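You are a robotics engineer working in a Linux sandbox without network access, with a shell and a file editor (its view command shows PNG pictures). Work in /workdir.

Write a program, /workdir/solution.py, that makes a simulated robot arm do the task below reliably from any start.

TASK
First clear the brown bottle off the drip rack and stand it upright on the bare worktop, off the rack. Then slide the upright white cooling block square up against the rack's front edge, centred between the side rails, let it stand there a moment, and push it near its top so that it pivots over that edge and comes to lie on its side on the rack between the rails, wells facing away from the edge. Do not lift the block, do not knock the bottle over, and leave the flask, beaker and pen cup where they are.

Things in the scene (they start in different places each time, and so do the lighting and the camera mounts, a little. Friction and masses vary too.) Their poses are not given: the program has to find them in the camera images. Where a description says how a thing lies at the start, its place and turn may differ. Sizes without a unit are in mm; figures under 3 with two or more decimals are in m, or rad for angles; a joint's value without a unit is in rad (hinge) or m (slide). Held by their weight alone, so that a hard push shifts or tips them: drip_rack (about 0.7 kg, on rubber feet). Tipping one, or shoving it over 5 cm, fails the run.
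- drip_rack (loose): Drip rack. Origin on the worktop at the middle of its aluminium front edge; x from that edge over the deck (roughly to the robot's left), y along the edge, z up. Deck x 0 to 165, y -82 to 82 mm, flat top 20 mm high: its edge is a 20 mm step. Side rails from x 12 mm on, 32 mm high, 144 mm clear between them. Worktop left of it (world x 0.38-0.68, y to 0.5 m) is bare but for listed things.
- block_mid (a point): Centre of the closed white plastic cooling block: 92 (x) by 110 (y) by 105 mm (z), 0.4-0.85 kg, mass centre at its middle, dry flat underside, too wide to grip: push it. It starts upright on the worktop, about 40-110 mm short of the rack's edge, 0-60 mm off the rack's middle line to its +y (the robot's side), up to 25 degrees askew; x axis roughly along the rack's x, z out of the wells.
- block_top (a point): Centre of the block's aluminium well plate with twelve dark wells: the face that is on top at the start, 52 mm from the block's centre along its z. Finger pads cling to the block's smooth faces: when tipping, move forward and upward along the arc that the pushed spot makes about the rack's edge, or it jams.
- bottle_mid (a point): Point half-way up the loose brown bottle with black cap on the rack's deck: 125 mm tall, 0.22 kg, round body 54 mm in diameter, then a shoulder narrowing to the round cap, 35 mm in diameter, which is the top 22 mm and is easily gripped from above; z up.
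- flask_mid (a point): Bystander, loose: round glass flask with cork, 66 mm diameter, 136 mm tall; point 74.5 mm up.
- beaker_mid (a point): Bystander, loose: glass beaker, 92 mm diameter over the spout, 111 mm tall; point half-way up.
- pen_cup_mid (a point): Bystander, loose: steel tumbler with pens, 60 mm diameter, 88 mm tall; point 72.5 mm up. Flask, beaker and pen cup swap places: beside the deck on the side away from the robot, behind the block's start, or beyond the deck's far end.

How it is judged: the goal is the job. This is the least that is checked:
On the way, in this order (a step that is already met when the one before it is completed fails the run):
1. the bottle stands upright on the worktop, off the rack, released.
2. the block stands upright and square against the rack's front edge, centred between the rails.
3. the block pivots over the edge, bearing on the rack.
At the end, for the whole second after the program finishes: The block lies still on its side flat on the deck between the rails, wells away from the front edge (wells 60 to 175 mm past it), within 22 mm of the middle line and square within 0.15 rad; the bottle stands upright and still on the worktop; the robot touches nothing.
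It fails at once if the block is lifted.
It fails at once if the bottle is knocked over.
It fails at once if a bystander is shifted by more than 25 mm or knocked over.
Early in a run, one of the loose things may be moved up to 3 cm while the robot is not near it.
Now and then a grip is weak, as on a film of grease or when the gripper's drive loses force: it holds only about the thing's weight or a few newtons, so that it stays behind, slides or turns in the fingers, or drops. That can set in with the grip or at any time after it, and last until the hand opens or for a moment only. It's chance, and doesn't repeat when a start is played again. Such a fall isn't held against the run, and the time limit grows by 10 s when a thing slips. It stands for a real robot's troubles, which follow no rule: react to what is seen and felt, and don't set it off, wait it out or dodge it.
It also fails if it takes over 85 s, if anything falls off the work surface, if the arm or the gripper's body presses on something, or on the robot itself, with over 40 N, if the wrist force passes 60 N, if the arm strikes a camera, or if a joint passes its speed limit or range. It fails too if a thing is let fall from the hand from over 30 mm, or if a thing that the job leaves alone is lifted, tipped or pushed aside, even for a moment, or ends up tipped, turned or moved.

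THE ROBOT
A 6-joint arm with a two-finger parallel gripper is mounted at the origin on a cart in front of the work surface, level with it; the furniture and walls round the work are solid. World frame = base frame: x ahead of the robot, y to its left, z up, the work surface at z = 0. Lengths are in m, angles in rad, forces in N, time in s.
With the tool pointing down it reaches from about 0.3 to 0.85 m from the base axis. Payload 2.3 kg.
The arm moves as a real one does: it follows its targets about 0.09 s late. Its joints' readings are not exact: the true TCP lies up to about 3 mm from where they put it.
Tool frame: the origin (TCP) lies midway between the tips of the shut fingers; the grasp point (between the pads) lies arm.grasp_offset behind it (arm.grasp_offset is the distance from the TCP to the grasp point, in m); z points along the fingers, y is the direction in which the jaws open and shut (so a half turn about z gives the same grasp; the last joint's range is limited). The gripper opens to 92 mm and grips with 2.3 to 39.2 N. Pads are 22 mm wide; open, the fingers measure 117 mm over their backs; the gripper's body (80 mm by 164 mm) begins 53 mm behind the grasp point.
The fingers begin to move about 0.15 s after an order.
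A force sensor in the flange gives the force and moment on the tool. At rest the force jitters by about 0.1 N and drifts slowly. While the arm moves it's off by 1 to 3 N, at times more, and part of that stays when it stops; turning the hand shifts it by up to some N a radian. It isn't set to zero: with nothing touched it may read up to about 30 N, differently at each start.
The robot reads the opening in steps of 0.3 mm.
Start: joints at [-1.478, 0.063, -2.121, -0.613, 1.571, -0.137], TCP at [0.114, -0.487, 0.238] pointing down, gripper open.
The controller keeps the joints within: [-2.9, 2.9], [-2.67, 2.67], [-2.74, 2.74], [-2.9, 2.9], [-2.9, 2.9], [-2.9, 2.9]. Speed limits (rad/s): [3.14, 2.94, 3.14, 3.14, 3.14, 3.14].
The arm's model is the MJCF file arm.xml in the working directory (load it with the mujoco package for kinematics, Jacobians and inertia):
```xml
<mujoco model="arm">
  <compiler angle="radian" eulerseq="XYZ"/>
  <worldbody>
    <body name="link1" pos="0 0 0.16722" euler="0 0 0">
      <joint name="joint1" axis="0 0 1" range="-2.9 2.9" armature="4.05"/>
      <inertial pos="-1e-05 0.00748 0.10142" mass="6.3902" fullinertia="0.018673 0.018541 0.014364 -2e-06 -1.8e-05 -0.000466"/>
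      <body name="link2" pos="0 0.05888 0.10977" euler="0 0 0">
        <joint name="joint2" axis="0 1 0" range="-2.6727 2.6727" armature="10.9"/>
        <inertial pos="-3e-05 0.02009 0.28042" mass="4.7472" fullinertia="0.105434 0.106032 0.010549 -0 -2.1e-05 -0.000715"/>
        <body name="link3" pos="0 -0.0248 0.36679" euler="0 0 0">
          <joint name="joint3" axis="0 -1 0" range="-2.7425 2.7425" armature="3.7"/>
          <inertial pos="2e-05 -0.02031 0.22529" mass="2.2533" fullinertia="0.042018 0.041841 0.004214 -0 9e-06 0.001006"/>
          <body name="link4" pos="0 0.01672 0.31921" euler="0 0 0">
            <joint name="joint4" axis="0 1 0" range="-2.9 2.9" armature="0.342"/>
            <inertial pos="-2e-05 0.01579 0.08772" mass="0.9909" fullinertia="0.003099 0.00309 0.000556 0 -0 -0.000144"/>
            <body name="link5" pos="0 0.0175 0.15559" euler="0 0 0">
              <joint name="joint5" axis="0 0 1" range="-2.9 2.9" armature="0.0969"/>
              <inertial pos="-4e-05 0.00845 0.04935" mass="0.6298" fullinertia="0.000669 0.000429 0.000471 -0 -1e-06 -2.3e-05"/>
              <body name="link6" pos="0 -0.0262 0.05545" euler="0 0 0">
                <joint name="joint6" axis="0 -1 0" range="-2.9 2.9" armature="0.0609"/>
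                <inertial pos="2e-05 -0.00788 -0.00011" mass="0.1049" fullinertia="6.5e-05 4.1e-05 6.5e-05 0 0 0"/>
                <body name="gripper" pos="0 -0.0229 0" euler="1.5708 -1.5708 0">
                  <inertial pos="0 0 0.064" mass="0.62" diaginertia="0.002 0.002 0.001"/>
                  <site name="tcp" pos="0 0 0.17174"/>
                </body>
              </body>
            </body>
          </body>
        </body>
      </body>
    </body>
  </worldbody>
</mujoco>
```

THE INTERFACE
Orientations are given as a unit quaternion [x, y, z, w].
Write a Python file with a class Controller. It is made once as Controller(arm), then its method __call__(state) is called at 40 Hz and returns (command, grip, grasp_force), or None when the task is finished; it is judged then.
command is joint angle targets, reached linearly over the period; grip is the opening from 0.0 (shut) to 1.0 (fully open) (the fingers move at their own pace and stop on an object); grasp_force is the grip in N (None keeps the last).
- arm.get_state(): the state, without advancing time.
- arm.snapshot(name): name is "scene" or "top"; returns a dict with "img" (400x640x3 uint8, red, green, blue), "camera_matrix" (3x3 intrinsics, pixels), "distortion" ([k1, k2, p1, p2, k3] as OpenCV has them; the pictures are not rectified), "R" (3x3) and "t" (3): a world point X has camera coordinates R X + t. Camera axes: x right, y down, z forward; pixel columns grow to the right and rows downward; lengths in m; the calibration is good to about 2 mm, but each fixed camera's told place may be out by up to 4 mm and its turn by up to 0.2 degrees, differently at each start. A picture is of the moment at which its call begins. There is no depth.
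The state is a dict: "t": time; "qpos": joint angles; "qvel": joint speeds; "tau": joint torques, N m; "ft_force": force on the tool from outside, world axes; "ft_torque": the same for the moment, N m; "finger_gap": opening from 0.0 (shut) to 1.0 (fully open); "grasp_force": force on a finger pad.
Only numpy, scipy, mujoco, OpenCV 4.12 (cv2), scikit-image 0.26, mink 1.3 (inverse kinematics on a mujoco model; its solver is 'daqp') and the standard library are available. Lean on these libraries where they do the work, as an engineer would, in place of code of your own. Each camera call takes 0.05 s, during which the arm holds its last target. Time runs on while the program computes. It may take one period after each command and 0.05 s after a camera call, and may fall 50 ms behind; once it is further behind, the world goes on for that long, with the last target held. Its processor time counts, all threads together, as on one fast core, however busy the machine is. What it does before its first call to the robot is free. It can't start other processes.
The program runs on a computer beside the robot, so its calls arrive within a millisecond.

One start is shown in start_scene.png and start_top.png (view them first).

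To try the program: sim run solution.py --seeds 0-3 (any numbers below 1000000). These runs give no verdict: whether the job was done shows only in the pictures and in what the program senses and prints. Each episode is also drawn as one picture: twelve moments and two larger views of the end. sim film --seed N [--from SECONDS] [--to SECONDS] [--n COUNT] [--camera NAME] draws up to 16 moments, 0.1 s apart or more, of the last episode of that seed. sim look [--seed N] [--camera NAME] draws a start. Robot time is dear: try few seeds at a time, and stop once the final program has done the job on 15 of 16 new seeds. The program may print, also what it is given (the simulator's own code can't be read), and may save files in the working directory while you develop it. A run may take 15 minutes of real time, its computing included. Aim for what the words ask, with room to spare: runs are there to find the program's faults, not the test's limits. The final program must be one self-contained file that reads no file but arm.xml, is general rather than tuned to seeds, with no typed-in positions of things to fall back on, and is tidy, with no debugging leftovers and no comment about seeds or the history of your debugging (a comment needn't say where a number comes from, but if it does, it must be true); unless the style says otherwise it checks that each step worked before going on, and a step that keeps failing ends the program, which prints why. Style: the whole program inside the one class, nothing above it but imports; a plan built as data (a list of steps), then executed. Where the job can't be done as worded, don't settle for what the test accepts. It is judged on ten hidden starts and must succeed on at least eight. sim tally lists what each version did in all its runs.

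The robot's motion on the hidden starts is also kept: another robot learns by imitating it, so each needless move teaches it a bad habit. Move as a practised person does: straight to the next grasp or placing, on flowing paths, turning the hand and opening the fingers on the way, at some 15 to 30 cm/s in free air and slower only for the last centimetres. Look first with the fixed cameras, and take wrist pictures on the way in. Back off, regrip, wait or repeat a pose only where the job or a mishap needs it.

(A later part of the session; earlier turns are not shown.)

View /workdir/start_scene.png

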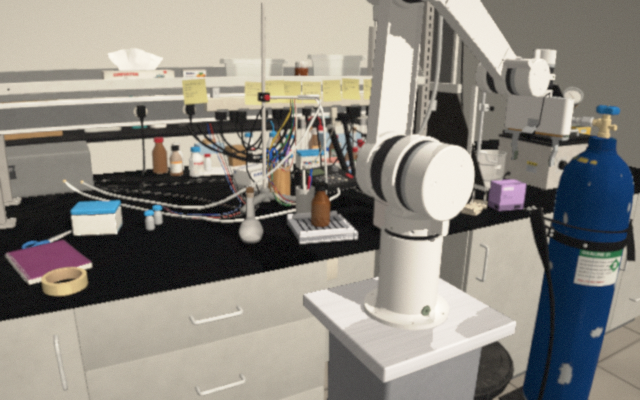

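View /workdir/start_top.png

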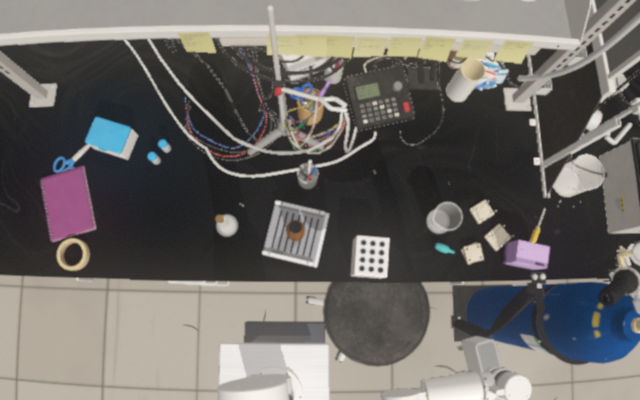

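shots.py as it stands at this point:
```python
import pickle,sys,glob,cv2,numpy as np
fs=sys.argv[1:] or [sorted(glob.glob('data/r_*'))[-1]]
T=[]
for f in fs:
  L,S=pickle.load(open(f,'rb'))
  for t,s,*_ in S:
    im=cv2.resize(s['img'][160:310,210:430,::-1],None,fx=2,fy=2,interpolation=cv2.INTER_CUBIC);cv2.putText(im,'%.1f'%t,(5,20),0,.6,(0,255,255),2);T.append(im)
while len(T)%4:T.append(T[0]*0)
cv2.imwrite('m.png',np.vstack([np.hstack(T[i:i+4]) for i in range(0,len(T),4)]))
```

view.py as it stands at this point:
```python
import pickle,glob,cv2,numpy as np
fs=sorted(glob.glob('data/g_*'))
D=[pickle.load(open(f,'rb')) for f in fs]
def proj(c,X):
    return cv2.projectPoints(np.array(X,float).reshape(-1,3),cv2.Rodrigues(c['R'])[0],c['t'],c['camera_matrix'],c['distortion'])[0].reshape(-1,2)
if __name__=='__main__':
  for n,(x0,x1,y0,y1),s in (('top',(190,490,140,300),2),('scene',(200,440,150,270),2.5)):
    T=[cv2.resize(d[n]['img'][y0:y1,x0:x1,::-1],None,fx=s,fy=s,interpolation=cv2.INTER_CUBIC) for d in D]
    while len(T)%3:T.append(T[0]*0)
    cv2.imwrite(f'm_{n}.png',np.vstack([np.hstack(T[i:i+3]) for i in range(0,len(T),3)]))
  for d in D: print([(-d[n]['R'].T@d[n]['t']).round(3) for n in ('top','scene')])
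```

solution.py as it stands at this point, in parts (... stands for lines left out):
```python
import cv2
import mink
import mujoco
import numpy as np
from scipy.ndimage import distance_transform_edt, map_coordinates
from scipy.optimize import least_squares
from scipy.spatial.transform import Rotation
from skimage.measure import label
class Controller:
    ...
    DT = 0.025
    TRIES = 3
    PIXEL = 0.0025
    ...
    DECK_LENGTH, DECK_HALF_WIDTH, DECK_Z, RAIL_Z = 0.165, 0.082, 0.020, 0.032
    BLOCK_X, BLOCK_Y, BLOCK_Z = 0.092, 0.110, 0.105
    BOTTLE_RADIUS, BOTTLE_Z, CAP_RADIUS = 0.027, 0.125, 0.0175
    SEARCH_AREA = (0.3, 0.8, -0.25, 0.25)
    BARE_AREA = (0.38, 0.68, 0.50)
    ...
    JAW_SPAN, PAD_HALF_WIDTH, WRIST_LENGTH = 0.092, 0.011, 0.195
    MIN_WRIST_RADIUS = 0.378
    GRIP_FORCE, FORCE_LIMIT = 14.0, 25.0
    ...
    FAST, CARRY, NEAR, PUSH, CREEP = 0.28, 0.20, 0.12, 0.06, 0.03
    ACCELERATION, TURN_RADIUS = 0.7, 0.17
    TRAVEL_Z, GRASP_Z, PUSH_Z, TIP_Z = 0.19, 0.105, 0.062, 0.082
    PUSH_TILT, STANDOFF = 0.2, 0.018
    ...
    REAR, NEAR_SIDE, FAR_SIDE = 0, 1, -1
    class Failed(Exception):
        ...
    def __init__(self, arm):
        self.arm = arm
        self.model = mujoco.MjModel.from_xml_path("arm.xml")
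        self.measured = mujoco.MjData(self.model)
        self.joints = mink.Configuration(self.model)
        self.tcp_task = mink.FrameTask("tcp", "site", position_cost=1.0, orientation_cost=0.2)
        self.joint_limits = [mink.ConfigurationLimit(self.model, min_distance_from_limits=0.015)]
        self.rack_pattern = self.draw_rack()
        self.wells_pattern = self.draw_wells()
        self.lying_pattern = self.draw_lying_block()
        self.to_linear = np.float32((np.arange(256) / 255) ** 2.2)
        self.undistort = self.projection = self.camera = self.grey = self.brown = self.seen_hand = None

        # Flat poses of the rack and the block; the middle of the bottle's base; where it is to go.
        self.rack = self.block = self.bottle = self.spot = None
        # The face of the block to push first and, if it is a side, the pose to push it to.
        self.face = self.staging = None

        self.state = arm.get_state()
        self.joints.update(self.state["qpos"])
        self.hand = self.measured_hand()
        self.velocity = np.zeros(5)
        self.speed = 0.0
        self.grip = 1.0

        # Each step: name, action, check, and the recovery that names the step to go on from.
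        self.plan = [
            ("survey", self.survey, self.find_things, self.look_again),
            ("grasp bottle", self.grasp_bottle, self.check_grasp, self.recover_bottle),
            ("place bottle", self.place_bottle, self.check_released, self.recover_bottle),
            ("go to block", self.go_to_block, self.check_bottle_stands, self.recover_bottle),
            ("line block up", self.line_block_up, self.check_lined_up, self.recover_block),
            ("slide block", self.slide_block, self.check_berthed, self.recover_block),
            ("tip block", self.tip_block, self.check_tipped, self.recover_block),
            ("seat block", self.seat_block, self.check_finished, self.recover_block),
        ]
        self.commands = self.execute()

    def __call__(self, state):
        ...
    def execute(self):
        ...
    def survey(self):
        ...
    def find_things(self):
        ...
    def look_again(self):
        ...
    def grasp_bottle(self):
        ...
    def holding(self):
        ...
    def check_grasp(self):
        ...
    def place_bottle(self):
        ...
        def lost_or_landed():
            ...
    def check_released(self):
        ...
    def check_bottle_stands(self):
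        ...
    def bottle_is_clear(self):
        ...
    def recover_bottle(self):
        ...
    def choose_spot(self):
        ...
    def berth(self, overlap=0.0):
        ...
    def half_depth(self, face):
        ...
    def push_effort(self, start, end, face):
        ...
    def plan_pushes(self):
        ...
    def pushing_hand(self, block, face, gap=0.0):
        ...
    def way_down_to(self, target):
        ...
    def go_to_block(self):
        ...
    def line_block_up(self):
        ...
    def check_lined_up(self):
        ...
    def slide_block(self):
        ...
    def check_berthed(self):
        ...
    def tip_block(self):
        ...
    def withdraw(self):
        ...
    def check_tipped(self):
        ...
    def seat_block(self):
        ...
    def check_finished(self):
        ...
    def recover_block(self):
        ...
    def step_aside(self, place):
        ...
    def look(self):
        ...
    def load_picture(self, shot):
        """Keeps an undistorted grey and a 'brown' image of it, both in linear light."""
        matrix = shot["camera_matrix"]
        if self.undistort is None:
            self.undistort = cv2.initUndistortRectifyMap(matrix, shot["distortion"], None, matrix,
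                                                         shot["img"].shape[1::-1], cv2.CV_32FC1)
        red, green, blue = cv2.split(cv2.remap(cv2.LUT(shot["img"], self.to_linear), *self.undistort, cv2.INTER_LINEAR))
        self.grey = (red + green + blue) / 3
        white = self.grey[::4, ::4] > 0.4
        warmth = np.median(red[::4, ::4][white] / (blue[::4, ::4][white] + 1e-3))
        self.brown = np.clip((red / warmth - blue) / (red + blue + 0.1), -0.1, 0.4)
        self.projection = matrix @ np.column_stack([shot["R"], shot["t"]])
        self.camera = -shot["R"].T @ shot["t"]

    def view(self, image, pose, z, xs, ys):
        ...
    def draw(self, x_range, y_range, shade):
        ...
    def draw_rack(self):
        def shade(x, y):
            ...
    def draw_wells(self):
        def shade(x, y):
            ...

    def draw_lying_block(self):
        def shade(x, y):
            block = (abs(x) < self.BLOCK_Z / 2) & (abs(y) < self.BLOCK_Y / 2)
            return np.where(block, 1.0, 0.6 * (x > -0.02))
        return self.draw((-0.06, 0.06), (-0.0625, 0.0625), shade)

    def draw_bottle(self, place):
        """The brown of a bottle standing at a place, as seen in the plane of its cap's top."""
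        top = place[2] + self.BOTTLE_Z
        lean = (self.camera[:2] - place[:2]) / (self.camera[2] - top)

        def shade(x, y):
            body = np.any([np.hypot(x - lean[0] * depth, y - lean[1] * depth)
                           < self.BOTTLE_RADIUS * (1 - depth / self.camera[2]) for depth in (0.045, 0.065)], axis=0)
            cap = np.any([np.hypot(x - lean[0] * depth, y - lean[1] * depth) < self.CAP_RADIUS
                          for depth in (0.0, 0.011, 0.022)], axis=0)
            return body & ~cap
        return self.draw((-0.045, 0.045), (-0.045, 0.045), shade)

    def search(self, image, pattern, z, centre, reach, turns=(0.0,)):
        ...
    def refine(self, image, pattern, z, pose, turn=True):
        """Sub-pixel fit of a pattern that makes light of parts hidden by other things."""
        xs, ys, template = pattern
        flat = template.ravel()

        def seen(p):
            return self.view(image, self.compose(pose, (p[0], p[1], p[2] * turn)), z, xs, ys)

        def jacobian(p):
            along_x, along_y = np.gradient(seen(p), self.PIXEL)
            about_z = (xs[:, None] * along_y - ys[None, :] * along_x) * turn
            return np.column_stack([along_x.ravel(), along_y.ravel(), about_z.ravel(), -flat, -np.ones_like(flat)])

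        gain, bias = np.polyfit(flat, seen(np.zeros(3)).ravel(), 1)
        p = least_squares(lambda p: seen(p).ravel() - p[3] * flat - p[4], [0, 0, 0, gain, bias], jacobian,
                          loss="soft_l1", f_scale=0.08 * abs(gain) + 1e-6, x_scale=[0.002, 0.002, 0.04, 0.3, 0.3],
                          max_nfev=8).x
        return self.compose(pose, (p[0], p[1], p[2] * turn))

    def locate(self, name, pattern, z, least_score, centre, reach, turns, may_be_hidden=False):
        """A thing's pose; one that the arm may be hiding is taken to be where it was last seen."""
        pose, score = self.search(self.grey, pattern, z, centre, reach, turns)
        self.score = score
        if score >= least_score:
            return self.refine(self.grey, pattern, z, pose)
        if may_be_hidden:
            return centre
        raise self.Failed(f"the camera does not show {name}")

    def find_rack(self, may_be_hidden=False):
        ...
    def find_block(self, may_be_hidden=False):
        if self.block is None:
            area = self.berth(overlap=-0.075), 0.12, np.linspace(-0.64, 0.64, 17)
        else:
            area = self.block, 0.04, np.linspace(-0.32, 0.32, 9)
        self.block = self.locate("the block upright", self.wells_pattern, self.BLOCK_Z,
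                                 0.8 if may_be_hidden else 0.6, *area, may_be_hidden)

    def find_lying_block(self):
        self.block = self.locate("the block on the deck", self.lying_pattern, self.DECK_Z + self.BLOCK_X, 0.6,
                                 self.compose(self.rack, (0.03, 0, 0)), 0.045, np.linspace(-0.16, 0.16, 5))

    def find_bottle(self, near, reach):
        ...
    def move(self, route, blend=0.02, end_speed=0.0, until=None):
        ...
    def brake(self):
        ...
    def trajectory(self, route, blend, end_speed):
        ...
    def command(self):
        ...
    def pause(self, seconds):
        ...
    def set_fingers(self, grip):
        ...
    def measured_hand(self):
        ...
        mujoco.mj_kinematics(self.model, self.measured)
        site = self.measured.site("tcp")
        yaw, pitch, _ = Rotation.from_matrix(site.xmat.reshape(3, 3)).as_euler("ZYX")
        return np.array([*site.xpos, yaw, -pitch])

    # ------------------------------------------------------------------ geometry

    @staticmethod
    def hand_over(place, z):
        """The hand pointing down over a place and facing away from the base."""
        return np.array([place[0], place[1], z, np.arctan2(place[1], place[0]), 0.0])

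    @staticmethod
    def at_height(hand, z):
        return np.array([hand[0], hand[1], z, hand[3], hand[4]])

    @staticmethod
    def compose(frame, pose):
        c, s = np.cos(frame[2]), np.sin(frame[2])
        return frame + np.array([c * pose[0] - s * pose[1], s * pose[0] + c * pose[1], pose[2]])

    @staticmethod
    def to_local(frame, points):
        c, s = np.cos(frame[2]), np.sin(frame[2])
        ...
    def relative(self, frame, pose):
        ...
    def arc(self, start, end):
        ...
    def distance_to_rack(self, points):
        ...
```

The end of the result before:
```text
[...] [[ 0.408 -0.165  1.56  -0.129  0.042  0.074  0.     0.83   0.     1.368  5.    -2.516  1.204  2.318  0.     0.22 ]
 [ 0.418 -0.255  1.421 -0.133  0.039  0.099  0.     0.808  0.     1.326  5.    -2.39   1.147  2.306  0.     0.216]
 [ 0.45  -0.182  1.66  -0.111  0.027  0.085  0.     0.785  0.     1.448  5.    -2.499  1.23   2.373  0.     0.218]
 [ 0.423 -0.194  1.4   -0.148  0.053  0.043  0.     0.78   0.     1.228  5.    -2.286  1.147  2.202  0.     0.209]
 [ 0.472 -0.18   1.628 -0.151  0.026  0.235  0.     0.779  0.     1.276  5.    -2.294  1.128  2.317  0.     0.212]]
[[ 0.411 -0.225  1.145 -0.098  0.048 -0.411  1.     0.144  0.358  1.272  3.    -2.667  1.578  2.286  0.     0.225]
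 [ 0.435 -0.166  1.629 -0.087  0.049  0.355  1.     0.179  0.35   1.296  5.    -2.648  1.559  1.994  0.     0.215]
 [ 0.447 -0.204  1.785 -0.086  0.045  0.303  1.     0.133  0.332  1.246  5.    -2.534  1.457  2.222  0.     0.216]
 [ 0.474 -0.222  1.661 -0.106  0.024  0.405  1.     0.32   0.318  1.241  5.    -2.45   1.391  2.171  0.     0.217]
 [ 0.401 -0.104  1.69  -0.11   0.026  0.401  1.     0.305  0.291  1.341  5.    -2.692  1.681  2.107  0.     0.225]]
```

```bash
cd /workdir; cat solution.py dbg_tail.py > dbg.py; sim run dbg.py --seeds 20-27 | grep -v drawn | sed 's/(forces.*limit)//'
```

```text
seed 20: ran (21.57 s)
  peaks : {'wrist_N': 9.42, 'joint_speed': 0.37}
  printed:
      t=0.07 rack [ 0.4296 -0.0774  1.5361] 0.82
      t=0.07 block [-0.1317  0.0036  0.4206] hand [-0.1413  0.3894 -3.2976] 0.97
      t=0.07 bottle [ 0.4423 -0.0055  0.02  ] 0.90
      t=1.82 rack [ 0.43   -0.0779  1.5432] 0.80
      t=1.82 bottle [ 0.4418 -0.0055  0.02  ] 0.90
      spot [0.5    0.1421] 0.048
      t=6.35 rack [ 0.4301 -0.0774  1.5395] 0.88
      t=6.35 block [-0.1317  0.0046  0.4171] hand [ 0.2955 -0.2054 -1.6797] 0.99
      t=7.38 block [-0.1317  0.0046  0.4172] hand [ 0.2405 -0.155  -1.6549] 0.99
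      t=9.28 bottle [0.4962 0.1392 0.    ] 0.88
      t=12.25 block [-0.1213 -0.0131  0.3248] hand [-0.0807 -0.0003 -0.024 ] 0.69
      t=12.25 rack [ 0.4307 -0.0776  1.5507] 0.73
      t=14.05 block [-0.0676 -0.0015  0.0732] hand [-0.0533  0.0007 -0.    ] 0.78
      t=15.10 block [-0.046   0.0002 -0.0016] hand [-0.0532  0.0006  0.0007] 0.83
      t=15.10 rack [ 0.4303 -0.0778  1.5377] 0.57
      t=20.23 LYING [0.0712 0.0067 0.0421] 0.66
      t=20.23 bottle [0.4963 0.1391 0.    ] 0.88
    Done: the bottle stands on the worktop and the block lies on the rack.
    data/r_1799223740011325425.pkl
seed 21: ran (24.82 s)
  peaks : {'wrist_N': 8.29, 'joint_speed': 0.4}
  printed:
      t=0.07 rack [ 0.5346 -0.0419  1.6811] 0.83
      t=0.07 block [-0.1459  0.0453  0.0455] hand [-0.2301  0.4326 -3.0676] 0.95
      t=0.07 bottle [0.5436 0.0389 0.02  ] 0.91
      t=2.17 rack [ 0.5347 -0.0418  1.6787] 0.70
      t=2.17 bottle [0.5442 0.0392 0.02  ] 0.91
      spot [0.58   0.1862] 0.050
      t=6.70 rack [ 0.5344 -0.0421  1.6733] 0.74
      t=6.70 block [-0.146   0.044   0.0533] hand [ 0.3621 -0.1329 -1.4158] 0.99
      t=7.78 block [-0.146   0.044   0.0533] hand [ 0.2876 -0.1095 -1.1589] 0.99
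      t=10.00 bottle [0.5831 0.1867 0.    ] 0.95
      t=10.00 block [-0.1462  0.044   0.0554] hand [-0.0747  0.0004 -0.0031] 0.71
      t=10.00 rack [ 0.5341 -0.0422  1.6794] 0.96
      t=12.00 block [-0.0587  0.0097  0.0154] hand [-0.0615 -0.001  -0.0066] 0.67
      t=12.72 block [-0.0451  0.0022  0.011 ] hand [-0.0617 -0.002  -0.0111] 0.68
      t=12.72 rack [ 0.5334 -0.0215  1.6879] 0.59
      t=13.80 block [-0.0462 -0.0007  0.008 ] hand [-0.0617 -0.0018 -0.0083] 0.70
      t=13.80 rack [ 0.5379 -0.0209  1.6858] 0.65
      t=18.90 LYING [ 0.066   0.0025 -0.0006] 0.91
      t=22.45 LYING [ 0.0952  0.0016 -0.0125] 0.91
      t=22.45 bottle [0.5831 0.1867 0.    ] 0.95
    22.4 s, seat block: the bottle is not clear of the rack
      t=23.48 rack [ 0.5365 -0.022   1.6772] 0.57
      t=23.48 LYING [ 0.0961  0.0003 -0.0044] 0.91
      t=23.48 bottle [0.5831 0.1867 0.    ] 0.95
    Done: the bottle stands on the worktop and the block lies on the rack.
    data/r_1799223740238186324.pkl
seed 22: ran (21.57 s)
  peaks : {'wrist_N': 11.43, 'joint_speed': 0.38}
  printed:
      t=0.07 rack [ 0.5008 -0.17    1.6058] 0.83
      t=0.07 block [-0.1296  0.0603  0.2904] hand [-0.0692  0.3729 -3.2372] 0.96
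      t=0.07 bottle [ 0.5041 -0.0752  0.02  ] 0.93
      t=1.75 rack [ 0.5009 -0.17    1.6068] 0.75
      t=1.75 bottle [ 0.5041 -0.0753  0.02  ] 0.93
      spot [0.396 0.042] 0.056
      t=6.22 rack [ 0.5008 -0.1701  1.6007] 0.77
      t=6.22 block [-0.1298  0.0596  0.2954] hand [ 0.3415 -0.0633 -1.7904] 0.99
      t=7.25 block [-0.1298  0.0596  0.2954] hand [ 0.2718 -0.0362 -1.741 ] 0.99
      t=9.03 bottle [0.3974 0.0424 0.    ] 0.96
      t=12.82 block [-0.1097 -0.0085  0.121 ] hand [-0.081  -0.0001 -0.0199] 0.94
      t=12.82 rack [ 0.5007 -0.1703  1.6052] 0.97
      t=14.20 block [-0.0658 -0.0019  0.0355] hand [-0.0562  0.0003 -0.0011] 0.96
      t=15.10 block [-0.046  -0.0002 -0.0013] hand [-0.0563 -0.0001  0.0015] 0.94
      t=15.10 rack [ 0.5006 -0.1703  1.6046] 0.84
      t=20.23 LYING [ 0.0741 -0.0008 -0.0202] 0.94
      t=20.23 bottle [0.3973 0.0424 0.    ] 0.96
    Done: the bottle stands on the worktop and the block lies on the rack.
    data/r_1799223740032444107.pkl
seed 23: ran (18.82 s)
  peaks : {'wrist_N': 9.36, 'joint_speed': 0.4}
  printed:
      t=0.07 rack [ 0.5165 -0.0535  1.3174] 0.78
      t=0.07 block [-0.1161  0.0528 -0.2501] hand [-0.4478  0.1214 -2.4082] 0.99
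      t=0.07 bottle [0.5343 0.0164 0.02  ] 0.91
      t=2.10 rack [ 0.516  -0.0528  1.315 ] 0.66
      t=2.10 bottle [0.5344 0.0162 0.02  ] 0.91
      spot [0.428  0.1432] 0.069
      t=6.65 rack [ 0.5173 -0.0536  1.3163] 0.73
      t=6.65 block [-0.1163  0.0534 -0.2497] hand [ 0.2554  0.1503 -0.7438] 0.91
      t=7.70 block [-0.1164  0.0535 -0.2478] hand [ 0.1866  0.1167 -0.576 ] 0.91
      t=9.47 bottle [0.4279 0.1436 0.    ] 0.95
      t=9.47 block [-0.1166  0.0536 -0.2483] hand [-0.0746  0.0015 -0.0023] 0.95
      t=9.47 rack [ 0.5169 -0.0535  1.3205] 0.83
      t=11.38 block [-0.0631  0.0105 -0.0544] hand [-0.0555 -0.0009  0.0019] 0.94
      t=12.35 block [-0.0461  0.0002 -0.0044] hand [-0.0554 -0.0013  0.0035] 0.91
      t=12.35 rack [ 0.5172 -0.0532  1.3218] 0.61
      t=17.48 LYING [ 0.0687  0.0001 -0.0064] 0.93
      t=17.48 bottle [0.4279 0.1436 0.    ] 0.94
    Done: the bottle stands on the worktop and the block lies on the rack.
    data/r_1799223740046866848.pkl
seed 24: ran (18.35 s)
  peaks : {'wrist_N': 8.07, 'joint_speed': 0.43}
  printed:
      t=0.07 rack [0.4532 0.03   1.7525] 0.86
      t=0.07 block [-0.1202  0.0192 -0.1487] hand [-0.3832  0.355  -2.9447] 0.98
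      t=0.07 bottle [0.4406 0.1168 0.02  ] 0.92
      t=2.23 rack [0.4532 0.0302 1.7513] 0.70
      t=2.23 bottle [0.4406 0.1169 0.02  ] 0.92
      spot [0.556  0.2182] 0.076
      t=6.65 rack [0.4534 0.0299 1.7598] 0.58
      t=6.65 block [-0.1199  0.0202 -0.1561] hand [ 0.3064 -0.1105 -1.2298] 0.99
      t=7.72 block [-0.1199  0.0202 -0.1561] hand [ 0.2324 -0.0876 -0.9696] 1.00
      t=9.70 bottle [0.5569 0.2212 0.    ] 0.95
      t=9.70 block [-0.1199  0.0202 -0.1561] hand [-0.074   0.0002  0.    ] 0.99
      t=9.70 rack [0.4532 0.0301 1.7542] 0.97
      t=11.25 block [-0.0592  0.0028 -0.0367] hand [-0.0641  0.     -0.    ] 0.97
      t=11.90 block [-0.0461 -0.0003 -0.0009] hand [-0.0642  0.0002  0.0003] 0.94
      t=11.90 rack [0.4529 0.03   1.7501] 0.80
      t=17.00 LYING [ 0.0734 -0.0018 -0.0081] 0.94
      t=17.00 bottle [0.5573 0.2216 0.    ] 0.96
    Done: the bottle stands on the worktop and the block lies on the rack.
    data/r_1799223760148571712.pkl
seed 25: ran (19.3 s)
  peaks : {'wrist_N': 8.9, 'joint_speed': 0.43}
  printed:
      t=0.07 rack [ 0.4336 -0.0381  1.447 ] 0.83
      t=0.07 block [-0.1557  0.0107  0.2572] hand [-0.2539  0.3265 -3.0452] 0.93
      t=0.07 bottle [0.4456 0.0405 0.02  ] 0.90
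      t=2.00 rack [ 0.4335 -0.0382  1.4452] 0.82
      t=2.00 bottle [0.4455 0.0404 0.02  ] 0.90
      spot [0.572  0.1578] 0.051
      t=6.55 rack [ 0.4335 -0.0382  1.4452] 0.42
      t=6.55 block [-0.1555  0.0101  0.2573] hand [ 0.3238 -0.2124 -1.4333] 0.97
      t=7.62 block [-0.1555  0.0103  0.2596] hand [ 0.2559 -0.1751 -1.171 ] 0.99
      t=9.85 bottle [0.5727 0.1592 0.    ] 0.92
      t=9.85 block [-0.1557  0.0101  0.2593] hand [-0.0737  0.0001  0.0012] 0.95
      t=9.85 rack [ 0.4336 -0.0384  1.4511] 0.93
      t=11.95 block [-0.065   0.0051  0.0455] hand [-0.0565 -0.0011 -0.0028] 0.98
      t=12.82 block [-0.0457  0.0002  0.0056] hand [-0.0561 -0.0011 -0.0054] 0.95
      t=12.82 rack [ 0.4335 -0.0384  1.45  ] 0.74
      t=17.95 LYING [0.0728 0.0008 0.0074] 0.93
      t=17.95 bottle [0.573  0.1593 0.    ] 0.92
    Done: the bottle stands on the worktop and the block lies on the rack.
    data/r_1799223760681493056.pkl
seed 26: ran (18.57 s)
  peaks : {'wrist_N': 11.39, 'joint_speed': 0.39}
  printed:
      t=0.07 rack [ 0.522  -0.0637  1.6367] 0.87
      t=0.07 block [-0.1071  0.0332 -0.2812] hand [-0.3879  0.3062 -2.6965] 0.95
      t=0.07 bottle [0.5372 0.0288 0.02  ] 0.93
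      t=2.12 rack [ 0.5221 -0.0634  1.633 ] 0.68
      t=2.12 bottle [0.5373 0.0286 0.02  ] 0.94
      spot [0.548  0.1566] 0.046
      t=6.55 rack [ 0.5224 -0.0635  1.6369] 0.84
      t=6.55 block [-0.1073  0.0337 -0.2813] hand [ 0.3333  0.0186 -1.0773] 0.99
      t=7.60 block [-0.1073  0.0337 -0.2814] hand [ 0.2562  0.0147 -0.8595] 0.99
      t=9.60 bottle [0.5481 0.159  0.    ] 0.98
      t=9.60 block [-0.1073  0.0337 -0.2814] hand [-0.0751  0.0005 -0.0018] 0.99
      t=9.60 rack [ 0.5222 -0.0633  1.6396] 0.93
      t=11.25 block [-0.0594  0.0055 -0.0748] hand [-0.0603  0.0002  0.0042] 0.96
      t=12.12 block [-0.0461 -0.0006  0.001 ] hand [-0.0611  0.0008 -0.0012] 0.94
      t=12.12 rack [ 0.5221 -0.0634  1.6393] 0.71
      t=17.23 LYING [ 0.0734 -0.0004 -0.0008] 0.94
      t=17.23 bottle [0.5481 0.1588 0.    ] 0.98
    Done: the bottle stands on the worktop and the block lies on the rack.
    data/r_1799223762731132231.pkl
seed 27: ran (24.25 s)
  peaks : {'wrist_N': 6.62, 'joint_speed': 0.41}
  printed:
      t=0.07 rack [ 0.5212 -0.0964  1.4275] 0.86
      t=0.07 block [-0.0998  0.0484 -0.2567] hand [-0.4089  0.2018 -2.5118] 0.97
      t=0.07 bottle [0.5122 0.008  0.02  ] 0.94
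      t=2.02 rack [ 0.5214 -0.0962  1.4252] 0.71
      t=2.02 bottle [0.5121 0.008  0.02  ] 0.94
      spot [0.412  0.0918] 0.074
      t=6.38 rack [ 0.5213 -0.0963  1.4221] 0.79
      t=6.38 block [-0.1002  0.048  -0.2512] hand [ 0.24    0.1521 -0.9515] 0.99
      t=7.42 block [-0.1002  0.048  -0.2512] hand [ 0.1676  0.1263 -1.1388] 0.99
      t=8.80 bottle [0.4126 0.0903 0.    ] 0.96
      t=11.85 block [-0.1093  0.0126 -0.2005] hand [-0.0822  0.0035 -0.0181] 0.99
      t=11.85 rack [ 0.521  -0.0962  1.425 ] 0.97
      t=13.35 block [-0.0637  0.0022 -0.0568] hand [-0.0578  0.0002 -0.0019] 0.86
      t=14.25 block [-0.0454 -0.      0.005 ] hand [-0.0575  0.0004 -0.0048] 0.85
      t=14.25 rack [ 0.5213 -0.0962  1.427 ] 0.68
      t=19.38 LYING [ 0.0672  0.0003 -0.0084] 0.93
      t=22.90 LYING [ 0.0908 -0.0009 -0.0038] 0.92
      t=22.90 bottle [0.4126 0.0905 0.    ] 0.97
    Done: the bottle stands on the worktop and the block lies on the rack.
    data/r_1799223771932509932.pkl
8 run
```

```bash
cd /workdir; python shots.py data/r_1799223740238186324.pkl data/r_1799223740011325425.pkl
```

View /workdir/m.png

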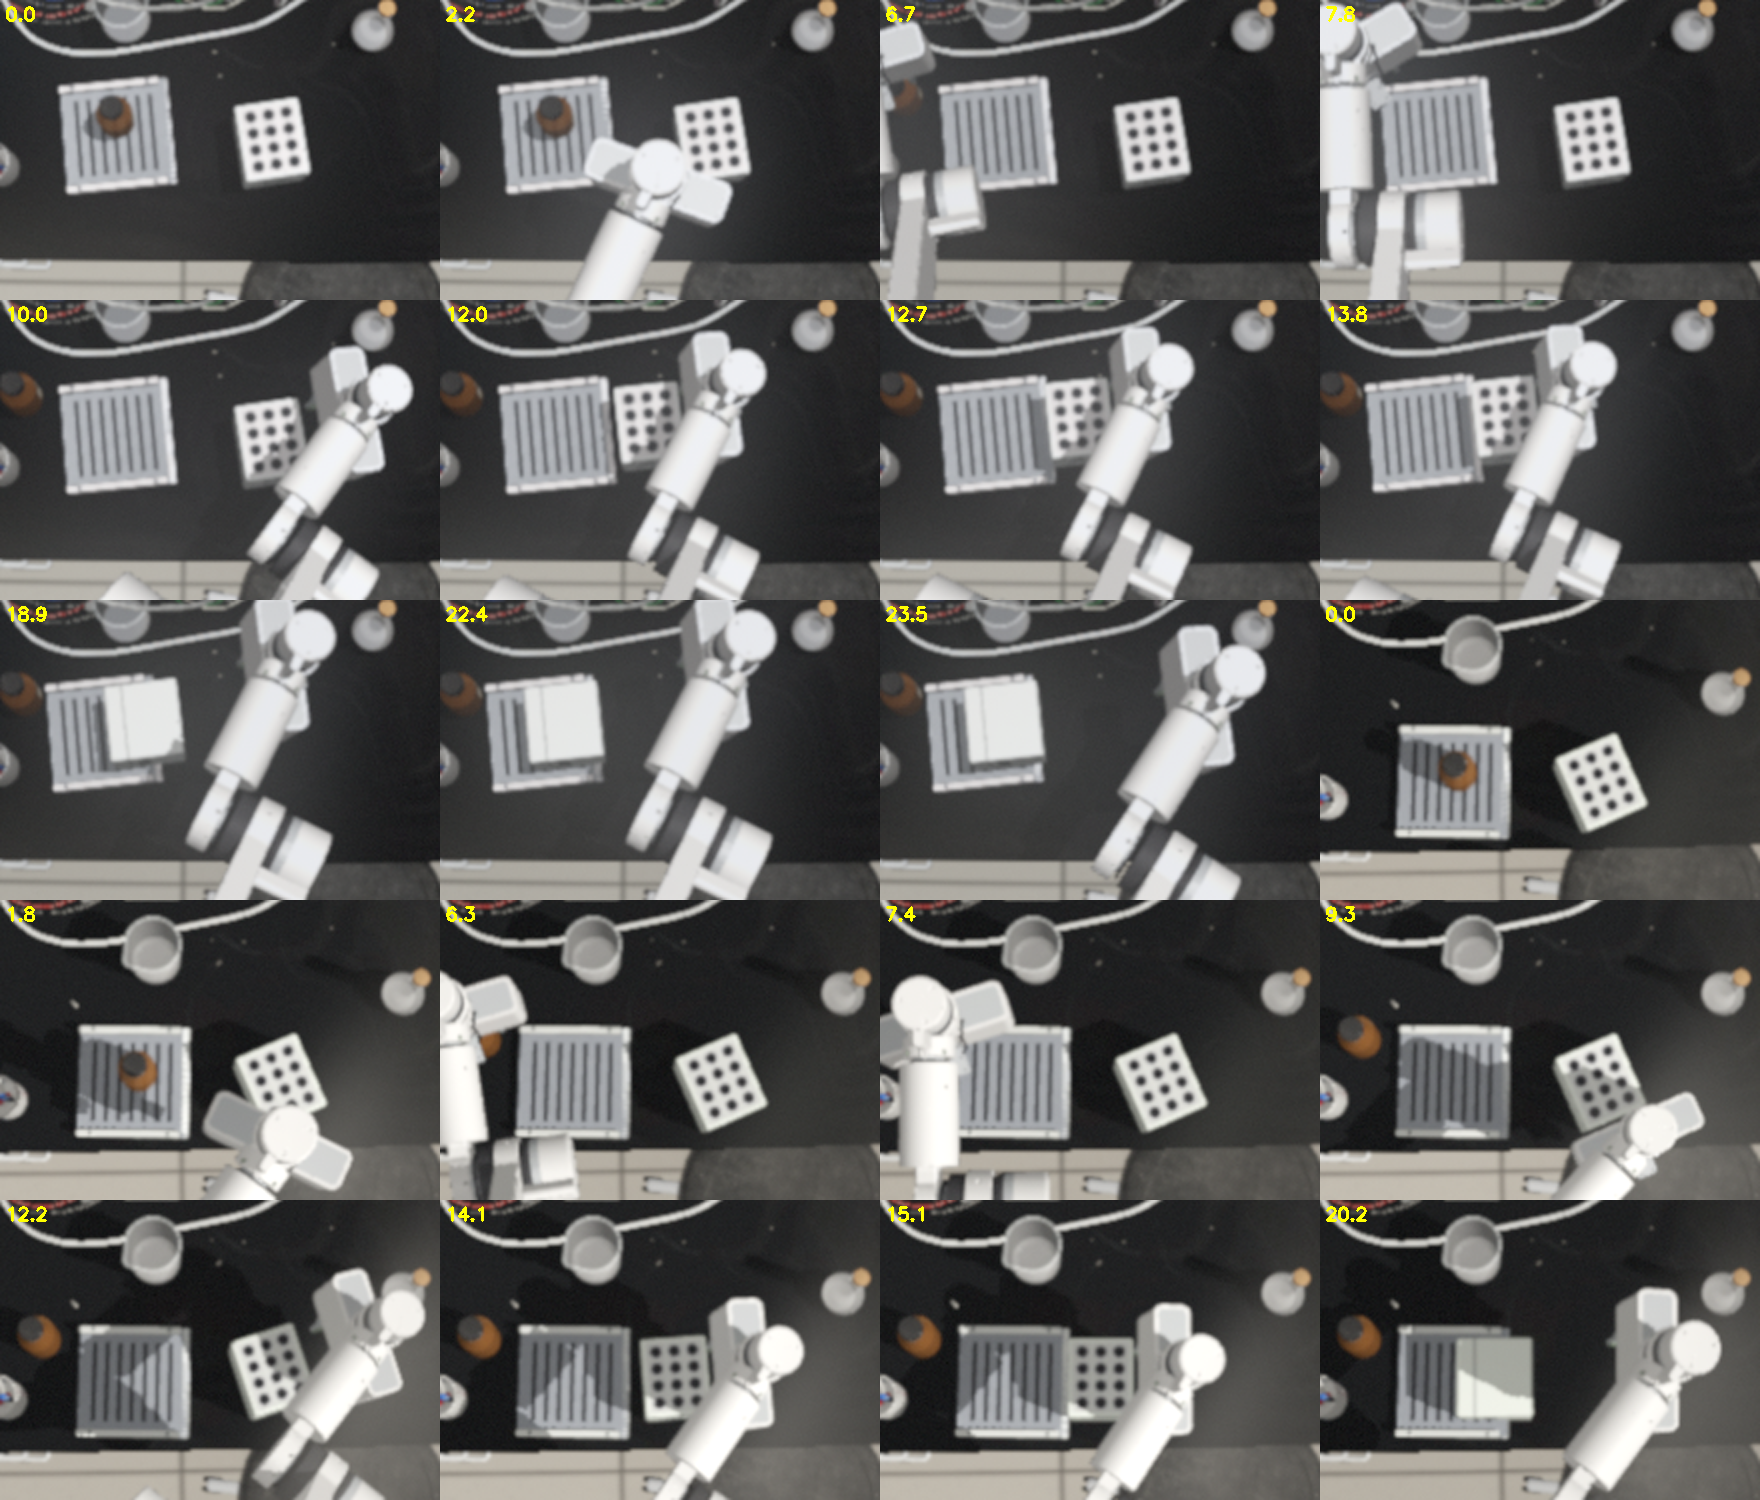

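```bash
cd /workdir; cp solution.py v1.py; cat > ed.py <<'E'
s=open('solution.py').read()
def rep(a,b):
    global s
    assert s.count(a)==1,(s.count(a),a)
    s=s.replace(a,b)
def between(a,b,new):
    global s
    i=s.index(a);j=s.index(b,i);s=s[:i]+new+s[j:]
def save(): open('solution.py','w').write(s)
E
python - <<'E'
from ed import *
rep('''Keeps an undistorted grey and a 'brown' image of it, both in linear light.''','''Keeps undistorted images of its brightness, its local contrast and its brownness.''')
rep('''        white = self.grey''','''        self.relief = self.local_contrast(self.grey, 2.0)
        white = self.grey''')
rep("self.grey = self.brown = self.seen_hand = None","self.seen_hand = None\n        self.grey = self.relief = self.brown = None")
rep('''    def view(''','''    @staticmethod
    def local_contrast(image, radius):
        """Brighter or darker than the surroundings: much the same in light and in shadow."""
        around = cv2.GaussianBlur(image, (0, 0), radius)
        return np.tanh((image - around) / (around + 0.04) / 0.15)

    def view(''')
between("    def draw(","    def draw_bottle",'''    def draw(self, x_range, y_range, shade, contrast=True):
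        """A pattern (xs, ys, image): shade(x, y) as blurred as the camera sees it."""
        fine, border = 5, 6
        xs, ys = (np.arange(low - border * self.PIXEL, high + border * self.PIXEL + 1e-6, self.PIXEL / fine)
                  for low, high in (x_range, y_range))
        image = cv2.GaussianBlur(np.float32(shade(xs[:, None], ys[None, :])), (0, 0), fine)
        if contrast:
            image = self.local_contrast(image, 2.3 * fine)
        inner = slice(border * fine, -border * fine, fine)
        return xs[inner], ys[inner], np.ascontiguousarray(image[inner, inner])

    def draw_rack(self):
        def shade(x, y):
            deck = (x > 0) & (x < self.DECK_LENGTH) & (abs(y) < self.DECK_HALF_WIDTH)
            frame = deck & ((x < 0.012) | (abs(y) > 0.072))
            slots = (np.min([abs(x - at) for at in 0.028 + 0.019 * np.arange(7)], axis=0) < 0.002) & (abs(y) < 0.059)
            return 0.02 + 0.45 * (deck & ~slots) + 0.3 * frame
        return self.draw((-0.010, 0.175), (-0.0925, 0.0925), shade)

    def draw_wells(self):
        def shade(x, y):
            to_x = np.min([abs(x - at) for at in (-0.026, 0, 0.026)], axis=0)
            to_y = np.min([abs(y - at) for at in (-0.036, -0.012, 0.012, 0.036)], axis=0)
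            top = (abs(x) < self.BLOCK_X / 2) & (abs(y) < self.BLOCK_Y / 2)
            return 0.04 + 0.7 * (top & (np.hypot(to_x, to_y) > 0.0075))
        return self.draw((-0.0425, 0.0425), (-0.05, 0.05), shade)

    def draw_lying_block(self):
        def shade(x, y):
            block = (abs(x) < self.BLOCK_Z / 2) & (abs(y) < self.BLOCK_Y / 2)
            return np.where(block, 0.75, np.where(x > -0.02, 0.35, 0.02))
        return self.draw((-0.06, 0.06), (-0.0625, 0.0625), shade)

''')
rep("(-0.045, 0.045), shade)","(-0.045, 0.045), shade, contrast=False)")
rep("self.search(self.grey,","self.search(self.relief,");rep("self.refine(self.grey,","self.refine(self.relief,")
rep("f_scale=0.08 *","f_scale=0.2 *")
save()
E
cat > ev.py <<'E'
from view import *
import sys
from solution import Controller
np.set_printoptions(precision=1,suppress=True,linewidth=220)
class A:
    def get_state(s): return D[0]['state']
rng=np.random.default_rng(0)
for f in sorted(glob.glob('data/r_*'))[int(sys.argv[1]):]:
    L,S=pickle.load(open(f,'rb'));c=Controller(A());c.load_picture(S[0][1]);c.find_rack();r0=c.rack.copy();s0=c.score;c.find_block()
    print(f[-12:],'first %.2f %.2f'%(s0,c.score))
    o=[];b=[];l=[]
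    for k,(t,sh,h,r,bl,bo) in enumerate(S[1:],1):
        c.load_picture(sh);c.rack=r0+rng.uniform(-1,1,3)*[.025,.025,.05]
        c.find_rack(True);o.append('%.2f%s'%(c.score,c.relative(r0,c.rack)*1e3))
        c.rack=r0
        c.block=bl+rng.uniform(-1,1,3)*[.02,.02,.1];c.find_block(True);nb=S[k+1][4] if k+1<len(S) else bl
        b.append('%.2f'%c.score+(str(c.relative(nb,c.block)*1e3) if np.abs(c.relative(nb,c.block)).max()<.04 else ''))
        try: c.find_lying_block();l.append('%.2f%s'%(c.score,(c.relative(r0,c.block)+[.0525,0,0])*1e3))
        except c.Failed: l.append('%.2f'%c.score)
    print('  R',*o);print('  B',*b);print('  L',*l)
E
sed -i 's/self.DECK_Z + self.BLOCK_X, 0.6,/self.DECK_Z + self.BLOCK_X, 0.4,/; s/0.8 if may_be_hidden else 0.6/0.6/' solution.py; python ev.py 1
```

```text
25797207.pkl first 0.82 0.93
  R 0.80[ 0.1  0.1 -1.4] 0.84[-0.   0.1  0.7] 0.90[ 0.   0.1 -0.6] 0.92[ 0.   0.1 -0.5] 0.84[ 0.3 -0.   1.4] 0.69[ 0.5  0.5 -2.3]
  B 0.95[ 0.1  0.1 -0.9] 0.97[ 0.1  0.1 -0.4] 0.97 0.88[ 0.1  0.  -0.2] 0.90[ 0.1  0.1 -0.9] 0.29[  0.   -8.9 -38. ]
  L 0.36 0.39 0.40 0.40 0.41[ 42.8  -0.4 -51.2] 0.70[ 73.3  -1.2 -18.5]
72759632.pkl first 0.84 0.97
  R 0.71[ 0.1 -0.2 -1.7] 0.91[-0.1 -0.   0.6] 0.60[-0.1 -0.9 -0.5] 0.91[-0.1 -0.   0.1] 0.90[-0.1 -0.   0.4] 0.91[-0.1 -0.1  0.1] 0.84[ 0.1  0.  -0.2] 0.71[0.2 0.  0.2] 0.60[ 0.4  0.1 -0.1]
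  B 0.60[-1.  -0.1 31.7] 0.96[ 0.   0.1 -0.3] 0.94[ 0.   0.1 -0.2] 0.48 0.95 0.94[ 0.1  0.  -0.7] 0.92[ 0.   0.1 -0.3] 0.33 0.43
  L 0.39 0.41[102.5  37.2  -1.3] 0.43[102.4  -8.6   3.7] 0.41[102.5  37.2  -1.2] 0.41[102.5  37.2  -1.3] 0.41[102.5  37.2  -1.2] 0.47[37.9  3.1 20.2] 0.76[67.1  2.2 24. ] 0.70[91.3  1.6  2.7]
88137684.pkl first 0.85 0.92
  R 0.67[ 0.2 -0.9  0.2] 0.71[-0.  -0.8 -1.7] 0.56[-0.5 -0.6 -0. ] 0.92[ 0.  -0.   0.2] 0.90[ 0.1 -0.   0.2] 0.78[ 0.1  0.  -0.2] 0.69[0.4 0.3 0.1]
  B 0.96[0.  0.1 2. ] 0.96[ 0.   0.1 -0.3] 0.97[ 0.   0.1 -0.1] 0.95 0.92[ 0.1 -0.  -1.1] 0.89[ 0.1  0.  -0.9] 0.34[ 3.5  8.4 10.8]
  L 0.34 0.41[ 99.2 -10.1  -0.9] 0.40[ 98.7 -10.6   2.5] 0.42[99.1 35.1  3.2] 0.42[99.2 35.1  4. ] 0.37 0.75[73.2 -1.9 -0.1]
16998627.pkl first 0.82 0.92
  R 0.73[ 0.1 -0.  -0.6] 0.79[ 0.  -0.7 -0.7] 0.60[ 0.   1.5 -1. ] 0.84[ 0.1 -0.1 -0.7] 0.90[ 0.  -0.1 -0. ] 0.85[ 0.  -0.1  0.5] 0.75[ 0.2  0.  -0.3] 0.70[ 0.6  0.7 -1.5]
  B 0.65[-0.1  0.1  7.3] 0.97[0.  0.  0.3] 0.95[0.  0.  0.1] 0.42 0.93 0.89[ 0.1 -0.  -1.3] 0.89[0.1 0.  0.3] 0.32
  L 0.36 0.41[102.   39.4  10.3] 0.41[102.2  39.7   3.1] 0.34 0.42[102.2  39.3   0.5] 0.42[102.2  39.3   0.9] 0.39 0.83[74.1 -0.5  1.9]
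66242840.pkl first 0.82 0.90
  R 0.61[ 0.3  0.5 -4.6] 0.90[-0.   0.  -0.2] 0.69[-0.  -0.8 -2.6] 0.88[ 0.   0.2 -1.2] 0.89[-0.   0.1 -0.4] 0.86[ 0.1 -0.1  1.7] 0.84[-0.   0.1 -0.5] 0.63[0.1 0.  0.7]
  B 0.69[-0.1  0.3  1.7] 0.97[0.1 0.1 0.8] 0.94[0.1 0.1 1. ] 0.29 0.93 0.94[ 0.   0.  -0.4] 0.93[-0.   0.  -0.8] 0.32
  L 0.36 0.41[96.3 36.7  0.9] 0.42[95.8 37.2  1.8] 0.39 0.41[96.4 36.7  2.2] 0.42[96.5 36.7  5.5] 0.37 0.69[72.8  1.8 24.7]
11325425.pkl first 0.80 0.95
  R 0.79[-0.1 -0.2  2.6] 0.84[ 0.  -0.5  0. ] 0.70[-0.   0.2  2.4] 0.87[ 0.1 -0.5  1.5] 0.89[ 0.1 -0.3  2.3] 0.85[-0.   0.1 -2.9] 0.80[ 0.3 -0.1  0.4] 0.68[ 0.6 -0.7  4.9]
  B 0.86[-0.  -0.2  0. ] 0.94[ 0.   0.  -0.5] 0.95[ 0.   0.  -0.1] 0.89 0.86 0.90[ 0.3  0.5 -0.8] 0.89[0.3 0.3 0.3] 0.32
  L 0.44[104.4 -15.4  -1.5] 0.38 0.38 0.39 0.38 0.37 0.45[39.5  3.  12.1] 0.83[71.8  1.4 26.8]
32444107.pkl first 0.81 0.93
  R 0.79[ 0.  -0.2  0.2] 0.83[ 0.  -0.2 -1.2] 0.78[ 0.  -0.8 -3.3] 0.90[ 0.1 -0.   0.3] 0.91[ 0.  -0.1  0.6] 0.92[ 0.1  0.  -0.1] 0.86[0.2 0.1 0.3] 0.71[ 0.1  0.8 -4.8]
  B 0.88[-0.  -0.1 -1.7] 0.96[ 0.1 -0.  -0.9] 0.94[ 0.1 -0.  -1. ] 0.90 0.93 0.91[ 0.2 -0.   1.1] 0.93[0.2 0.  1.3] 0.32
  L 0.43[110.   -9.8   3. ] 0.40 0.38 0.41[112.2  -9.5 -11.1] 0.41[110.   -9.6   0.7] 0.41[112.2  -9.5 -11.2] 0.43[43.8  2.4 25. ] 0.79[74.7  0.6 -8. ]
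46866848.pkl first 0.82 0.95
  R 0.75[ 0.1  0.1 -1.6] 0.81[ 0.1 -0.3 -1.5] 0.66[-0. -1.  3.] 0.89[ 0.1 -0.3  1.7] 0.86[ 0.2 -0.2  0.9] 0.76[ 0.6 -0.7  4.3] 0.69[ 1.1 -0.4  4.6]
  B 0.23[ -1.4  -8.8 -34. ] 0.94[ 0.1  0.1 -0.3] 0.92[ 0.1  0.1 -0.5] 0.97 0.94[ 0.5 -0.  -0.7] 0.95[ 0.6 -0.  -0.4] 0.32
  L 0.37 0.37 0.38 0.36 0.43[50.5 10.1 -5.4] 0.36 0.78[69.6  1.2 25.4]
38186324.pkl first 0.82 0.92
  R 0.74[ 0.1 -0.4 -0.3] 0.83[ 0.1 -0.7  0.2] 0.82[ 0.  -0.6  0.2] 0.91[ 0.1 -0.2  2. ] 0.87[ 0.3 -0.3  1.9] 0.72[ 1.5 -1.4  8.2] 0.66[20.6 -6.   9. ] 0.63[21.5 -6.2  9.2] 0.53[20.7 -5.8  4.5] 0.52[20.8 -6.1  5.5]
  B 0.94[-0.   0.   0.1] 0.94[ 0.   0.1 -1.2] 0.95[ 0.   0.1 -0. ] 0.84 0.84[ 0.2  0.  -5. ] 0.84[ 0.2  0.1 -3.8] 0.82[ 0.2  0.  -4.8] 0.30 0.42[-25.6 -15.4 -16.8] 0.43[ 4.4 12.8  7.2]
  L 0.35 0.42[102.5  39.2   3.8] 0.39 0.40[102.5  39.    4.6] 0.42[54.9 11.7  2.8] 0.39 0.38 0.78[87.6 -0.8 30.4] 0.75[116.9  -1.7   2.2] 0.75[116.9  -1.6   2.6]
48571712.pkl first 0.84 0.97
  R 0.72[ 0.1 -0.5  0.9] 0.69[ 0.1 -0.4 -0.6] 0.66[-0.  -0.8  2.1] 0.90[ 0.  -0.1  0.5] 0.89[ 0.2 -0.1  1.1] 0.79[ 0.1  0.  -0.9] 0.66[ 0.4 -0.1  0.8]
  B 0.86[-0.   0.  -0.8] 0.92[ 0.   0.1 -0.3] 0.94[0.  0.1 0.2] 0.93 0.93[0.  0.  0.8] 0.89[0.  0.  0.5] 0.28
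  L 0.39 0.44[98.1 34.1 -4.1] 0.40 0.42[98.5 34.6  6.7] 0.43[99.3 34.5  9. ] 0.39 0.75[72.8  1.8 34.5]
81493056.pkl first 0.84 0.97
  R 0.81[-0.   0.1 -1. ] 0.64[-0.2 -1.   3.2] 0.64[-0.1 -1.2  2.6] 0.93[-0.1 -0.2  1.2] 0.90[-0.1 -0.2  1.1] 0.84[-0.1 -0.1  1.1] 0.67[ 0.1 -0.2  1.9]
  B 0.68[-0.3 -0.1  8.3] 0.94[0.1 0.2 1.9] 0.92[ 0.1 -0.  -2. ] 0.92 0.96[ 0.1 -0.1 -0.8] 0.96[ 0.1 -0.  -1. ] 0.36
  L 0.40 0.41[100.6  32.3   6.9] 0.41[103.  -13.3  -1.9] 0.41[102.5  31.8  -2.2] 0.42[102.6  32.   -0.4] 0.43[36.8  2.6 31.8] 0.84[72.5  1.4 17.1]
31132231.pkl first 0.85 0.92
  R 0.75[ 0.1 -0.1 -0.5] 0.86[-0.  -0.2 -0.4] 0.83[ 0.1 -0.3  4.5] 0.89[ 0.1 -0.2  2. ] 0.91[ 0.1 -0.2  1.6] 0.86[ 0.1 -0.1  0.9] 0.72[ 0.4  0.3 -0.1]
  B 0.78[-0.4  0.   9.5] 0.95[ 0.   0.1 -0.6] 0.93[ 0.   0.1 -0.7] 0.93 0.92[ 0.   0.1 -0.5] 0.91[0.1 0.  0.3] 0.32[ -3.2 -15.8 -18.7]
  L 0.40[102.2  -7.1  -4.8] 0.39 0.39 0.39 0.39 0.46[37.9  0.4 -8.7] 0.80[73.8 -0.7  3.2]
32509932.pkl first 0.82 0.94
  R 0.79[ 0.1 -0.4  0.2] 0.87[ 0.  -0.1 -3.1] 0.77[ 0.  -1.  -2.1] 0.87[ 0.1 -0.  -0.9] 0.91[ 0.1  0.1 -1.5] 0.87[ 0.1  0.3 -3.3] 0.78[ 0.1  0.1 -0.7] 0.67[ 0.2 -0.3 -0.5] 0.57[ 0.6 -0.2 -0.5]
  B 0.69[-0.2  0.1  6.7] 0.94[ 0.   0.1 -0.2] 0.95[ 0.   0.1 -0.4] 0.83 0.95 0.88[0.  0.1 0.2] 0.92[0.1 0.1 0.4] 0.31 0.44[ 8.4 -5.1 17.3]
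  L 0.40[102.7  -7.6  -1.3] 0.41[104.8  38.5  -3. ] 0.40 0.38 0.40 0.44[105.2  38.5  -8.3] 0.43[38.1  2.7  4.5] 0.81[68.3  0.9 -7. ] 0.78[91.8  0.1 -7.6]
```

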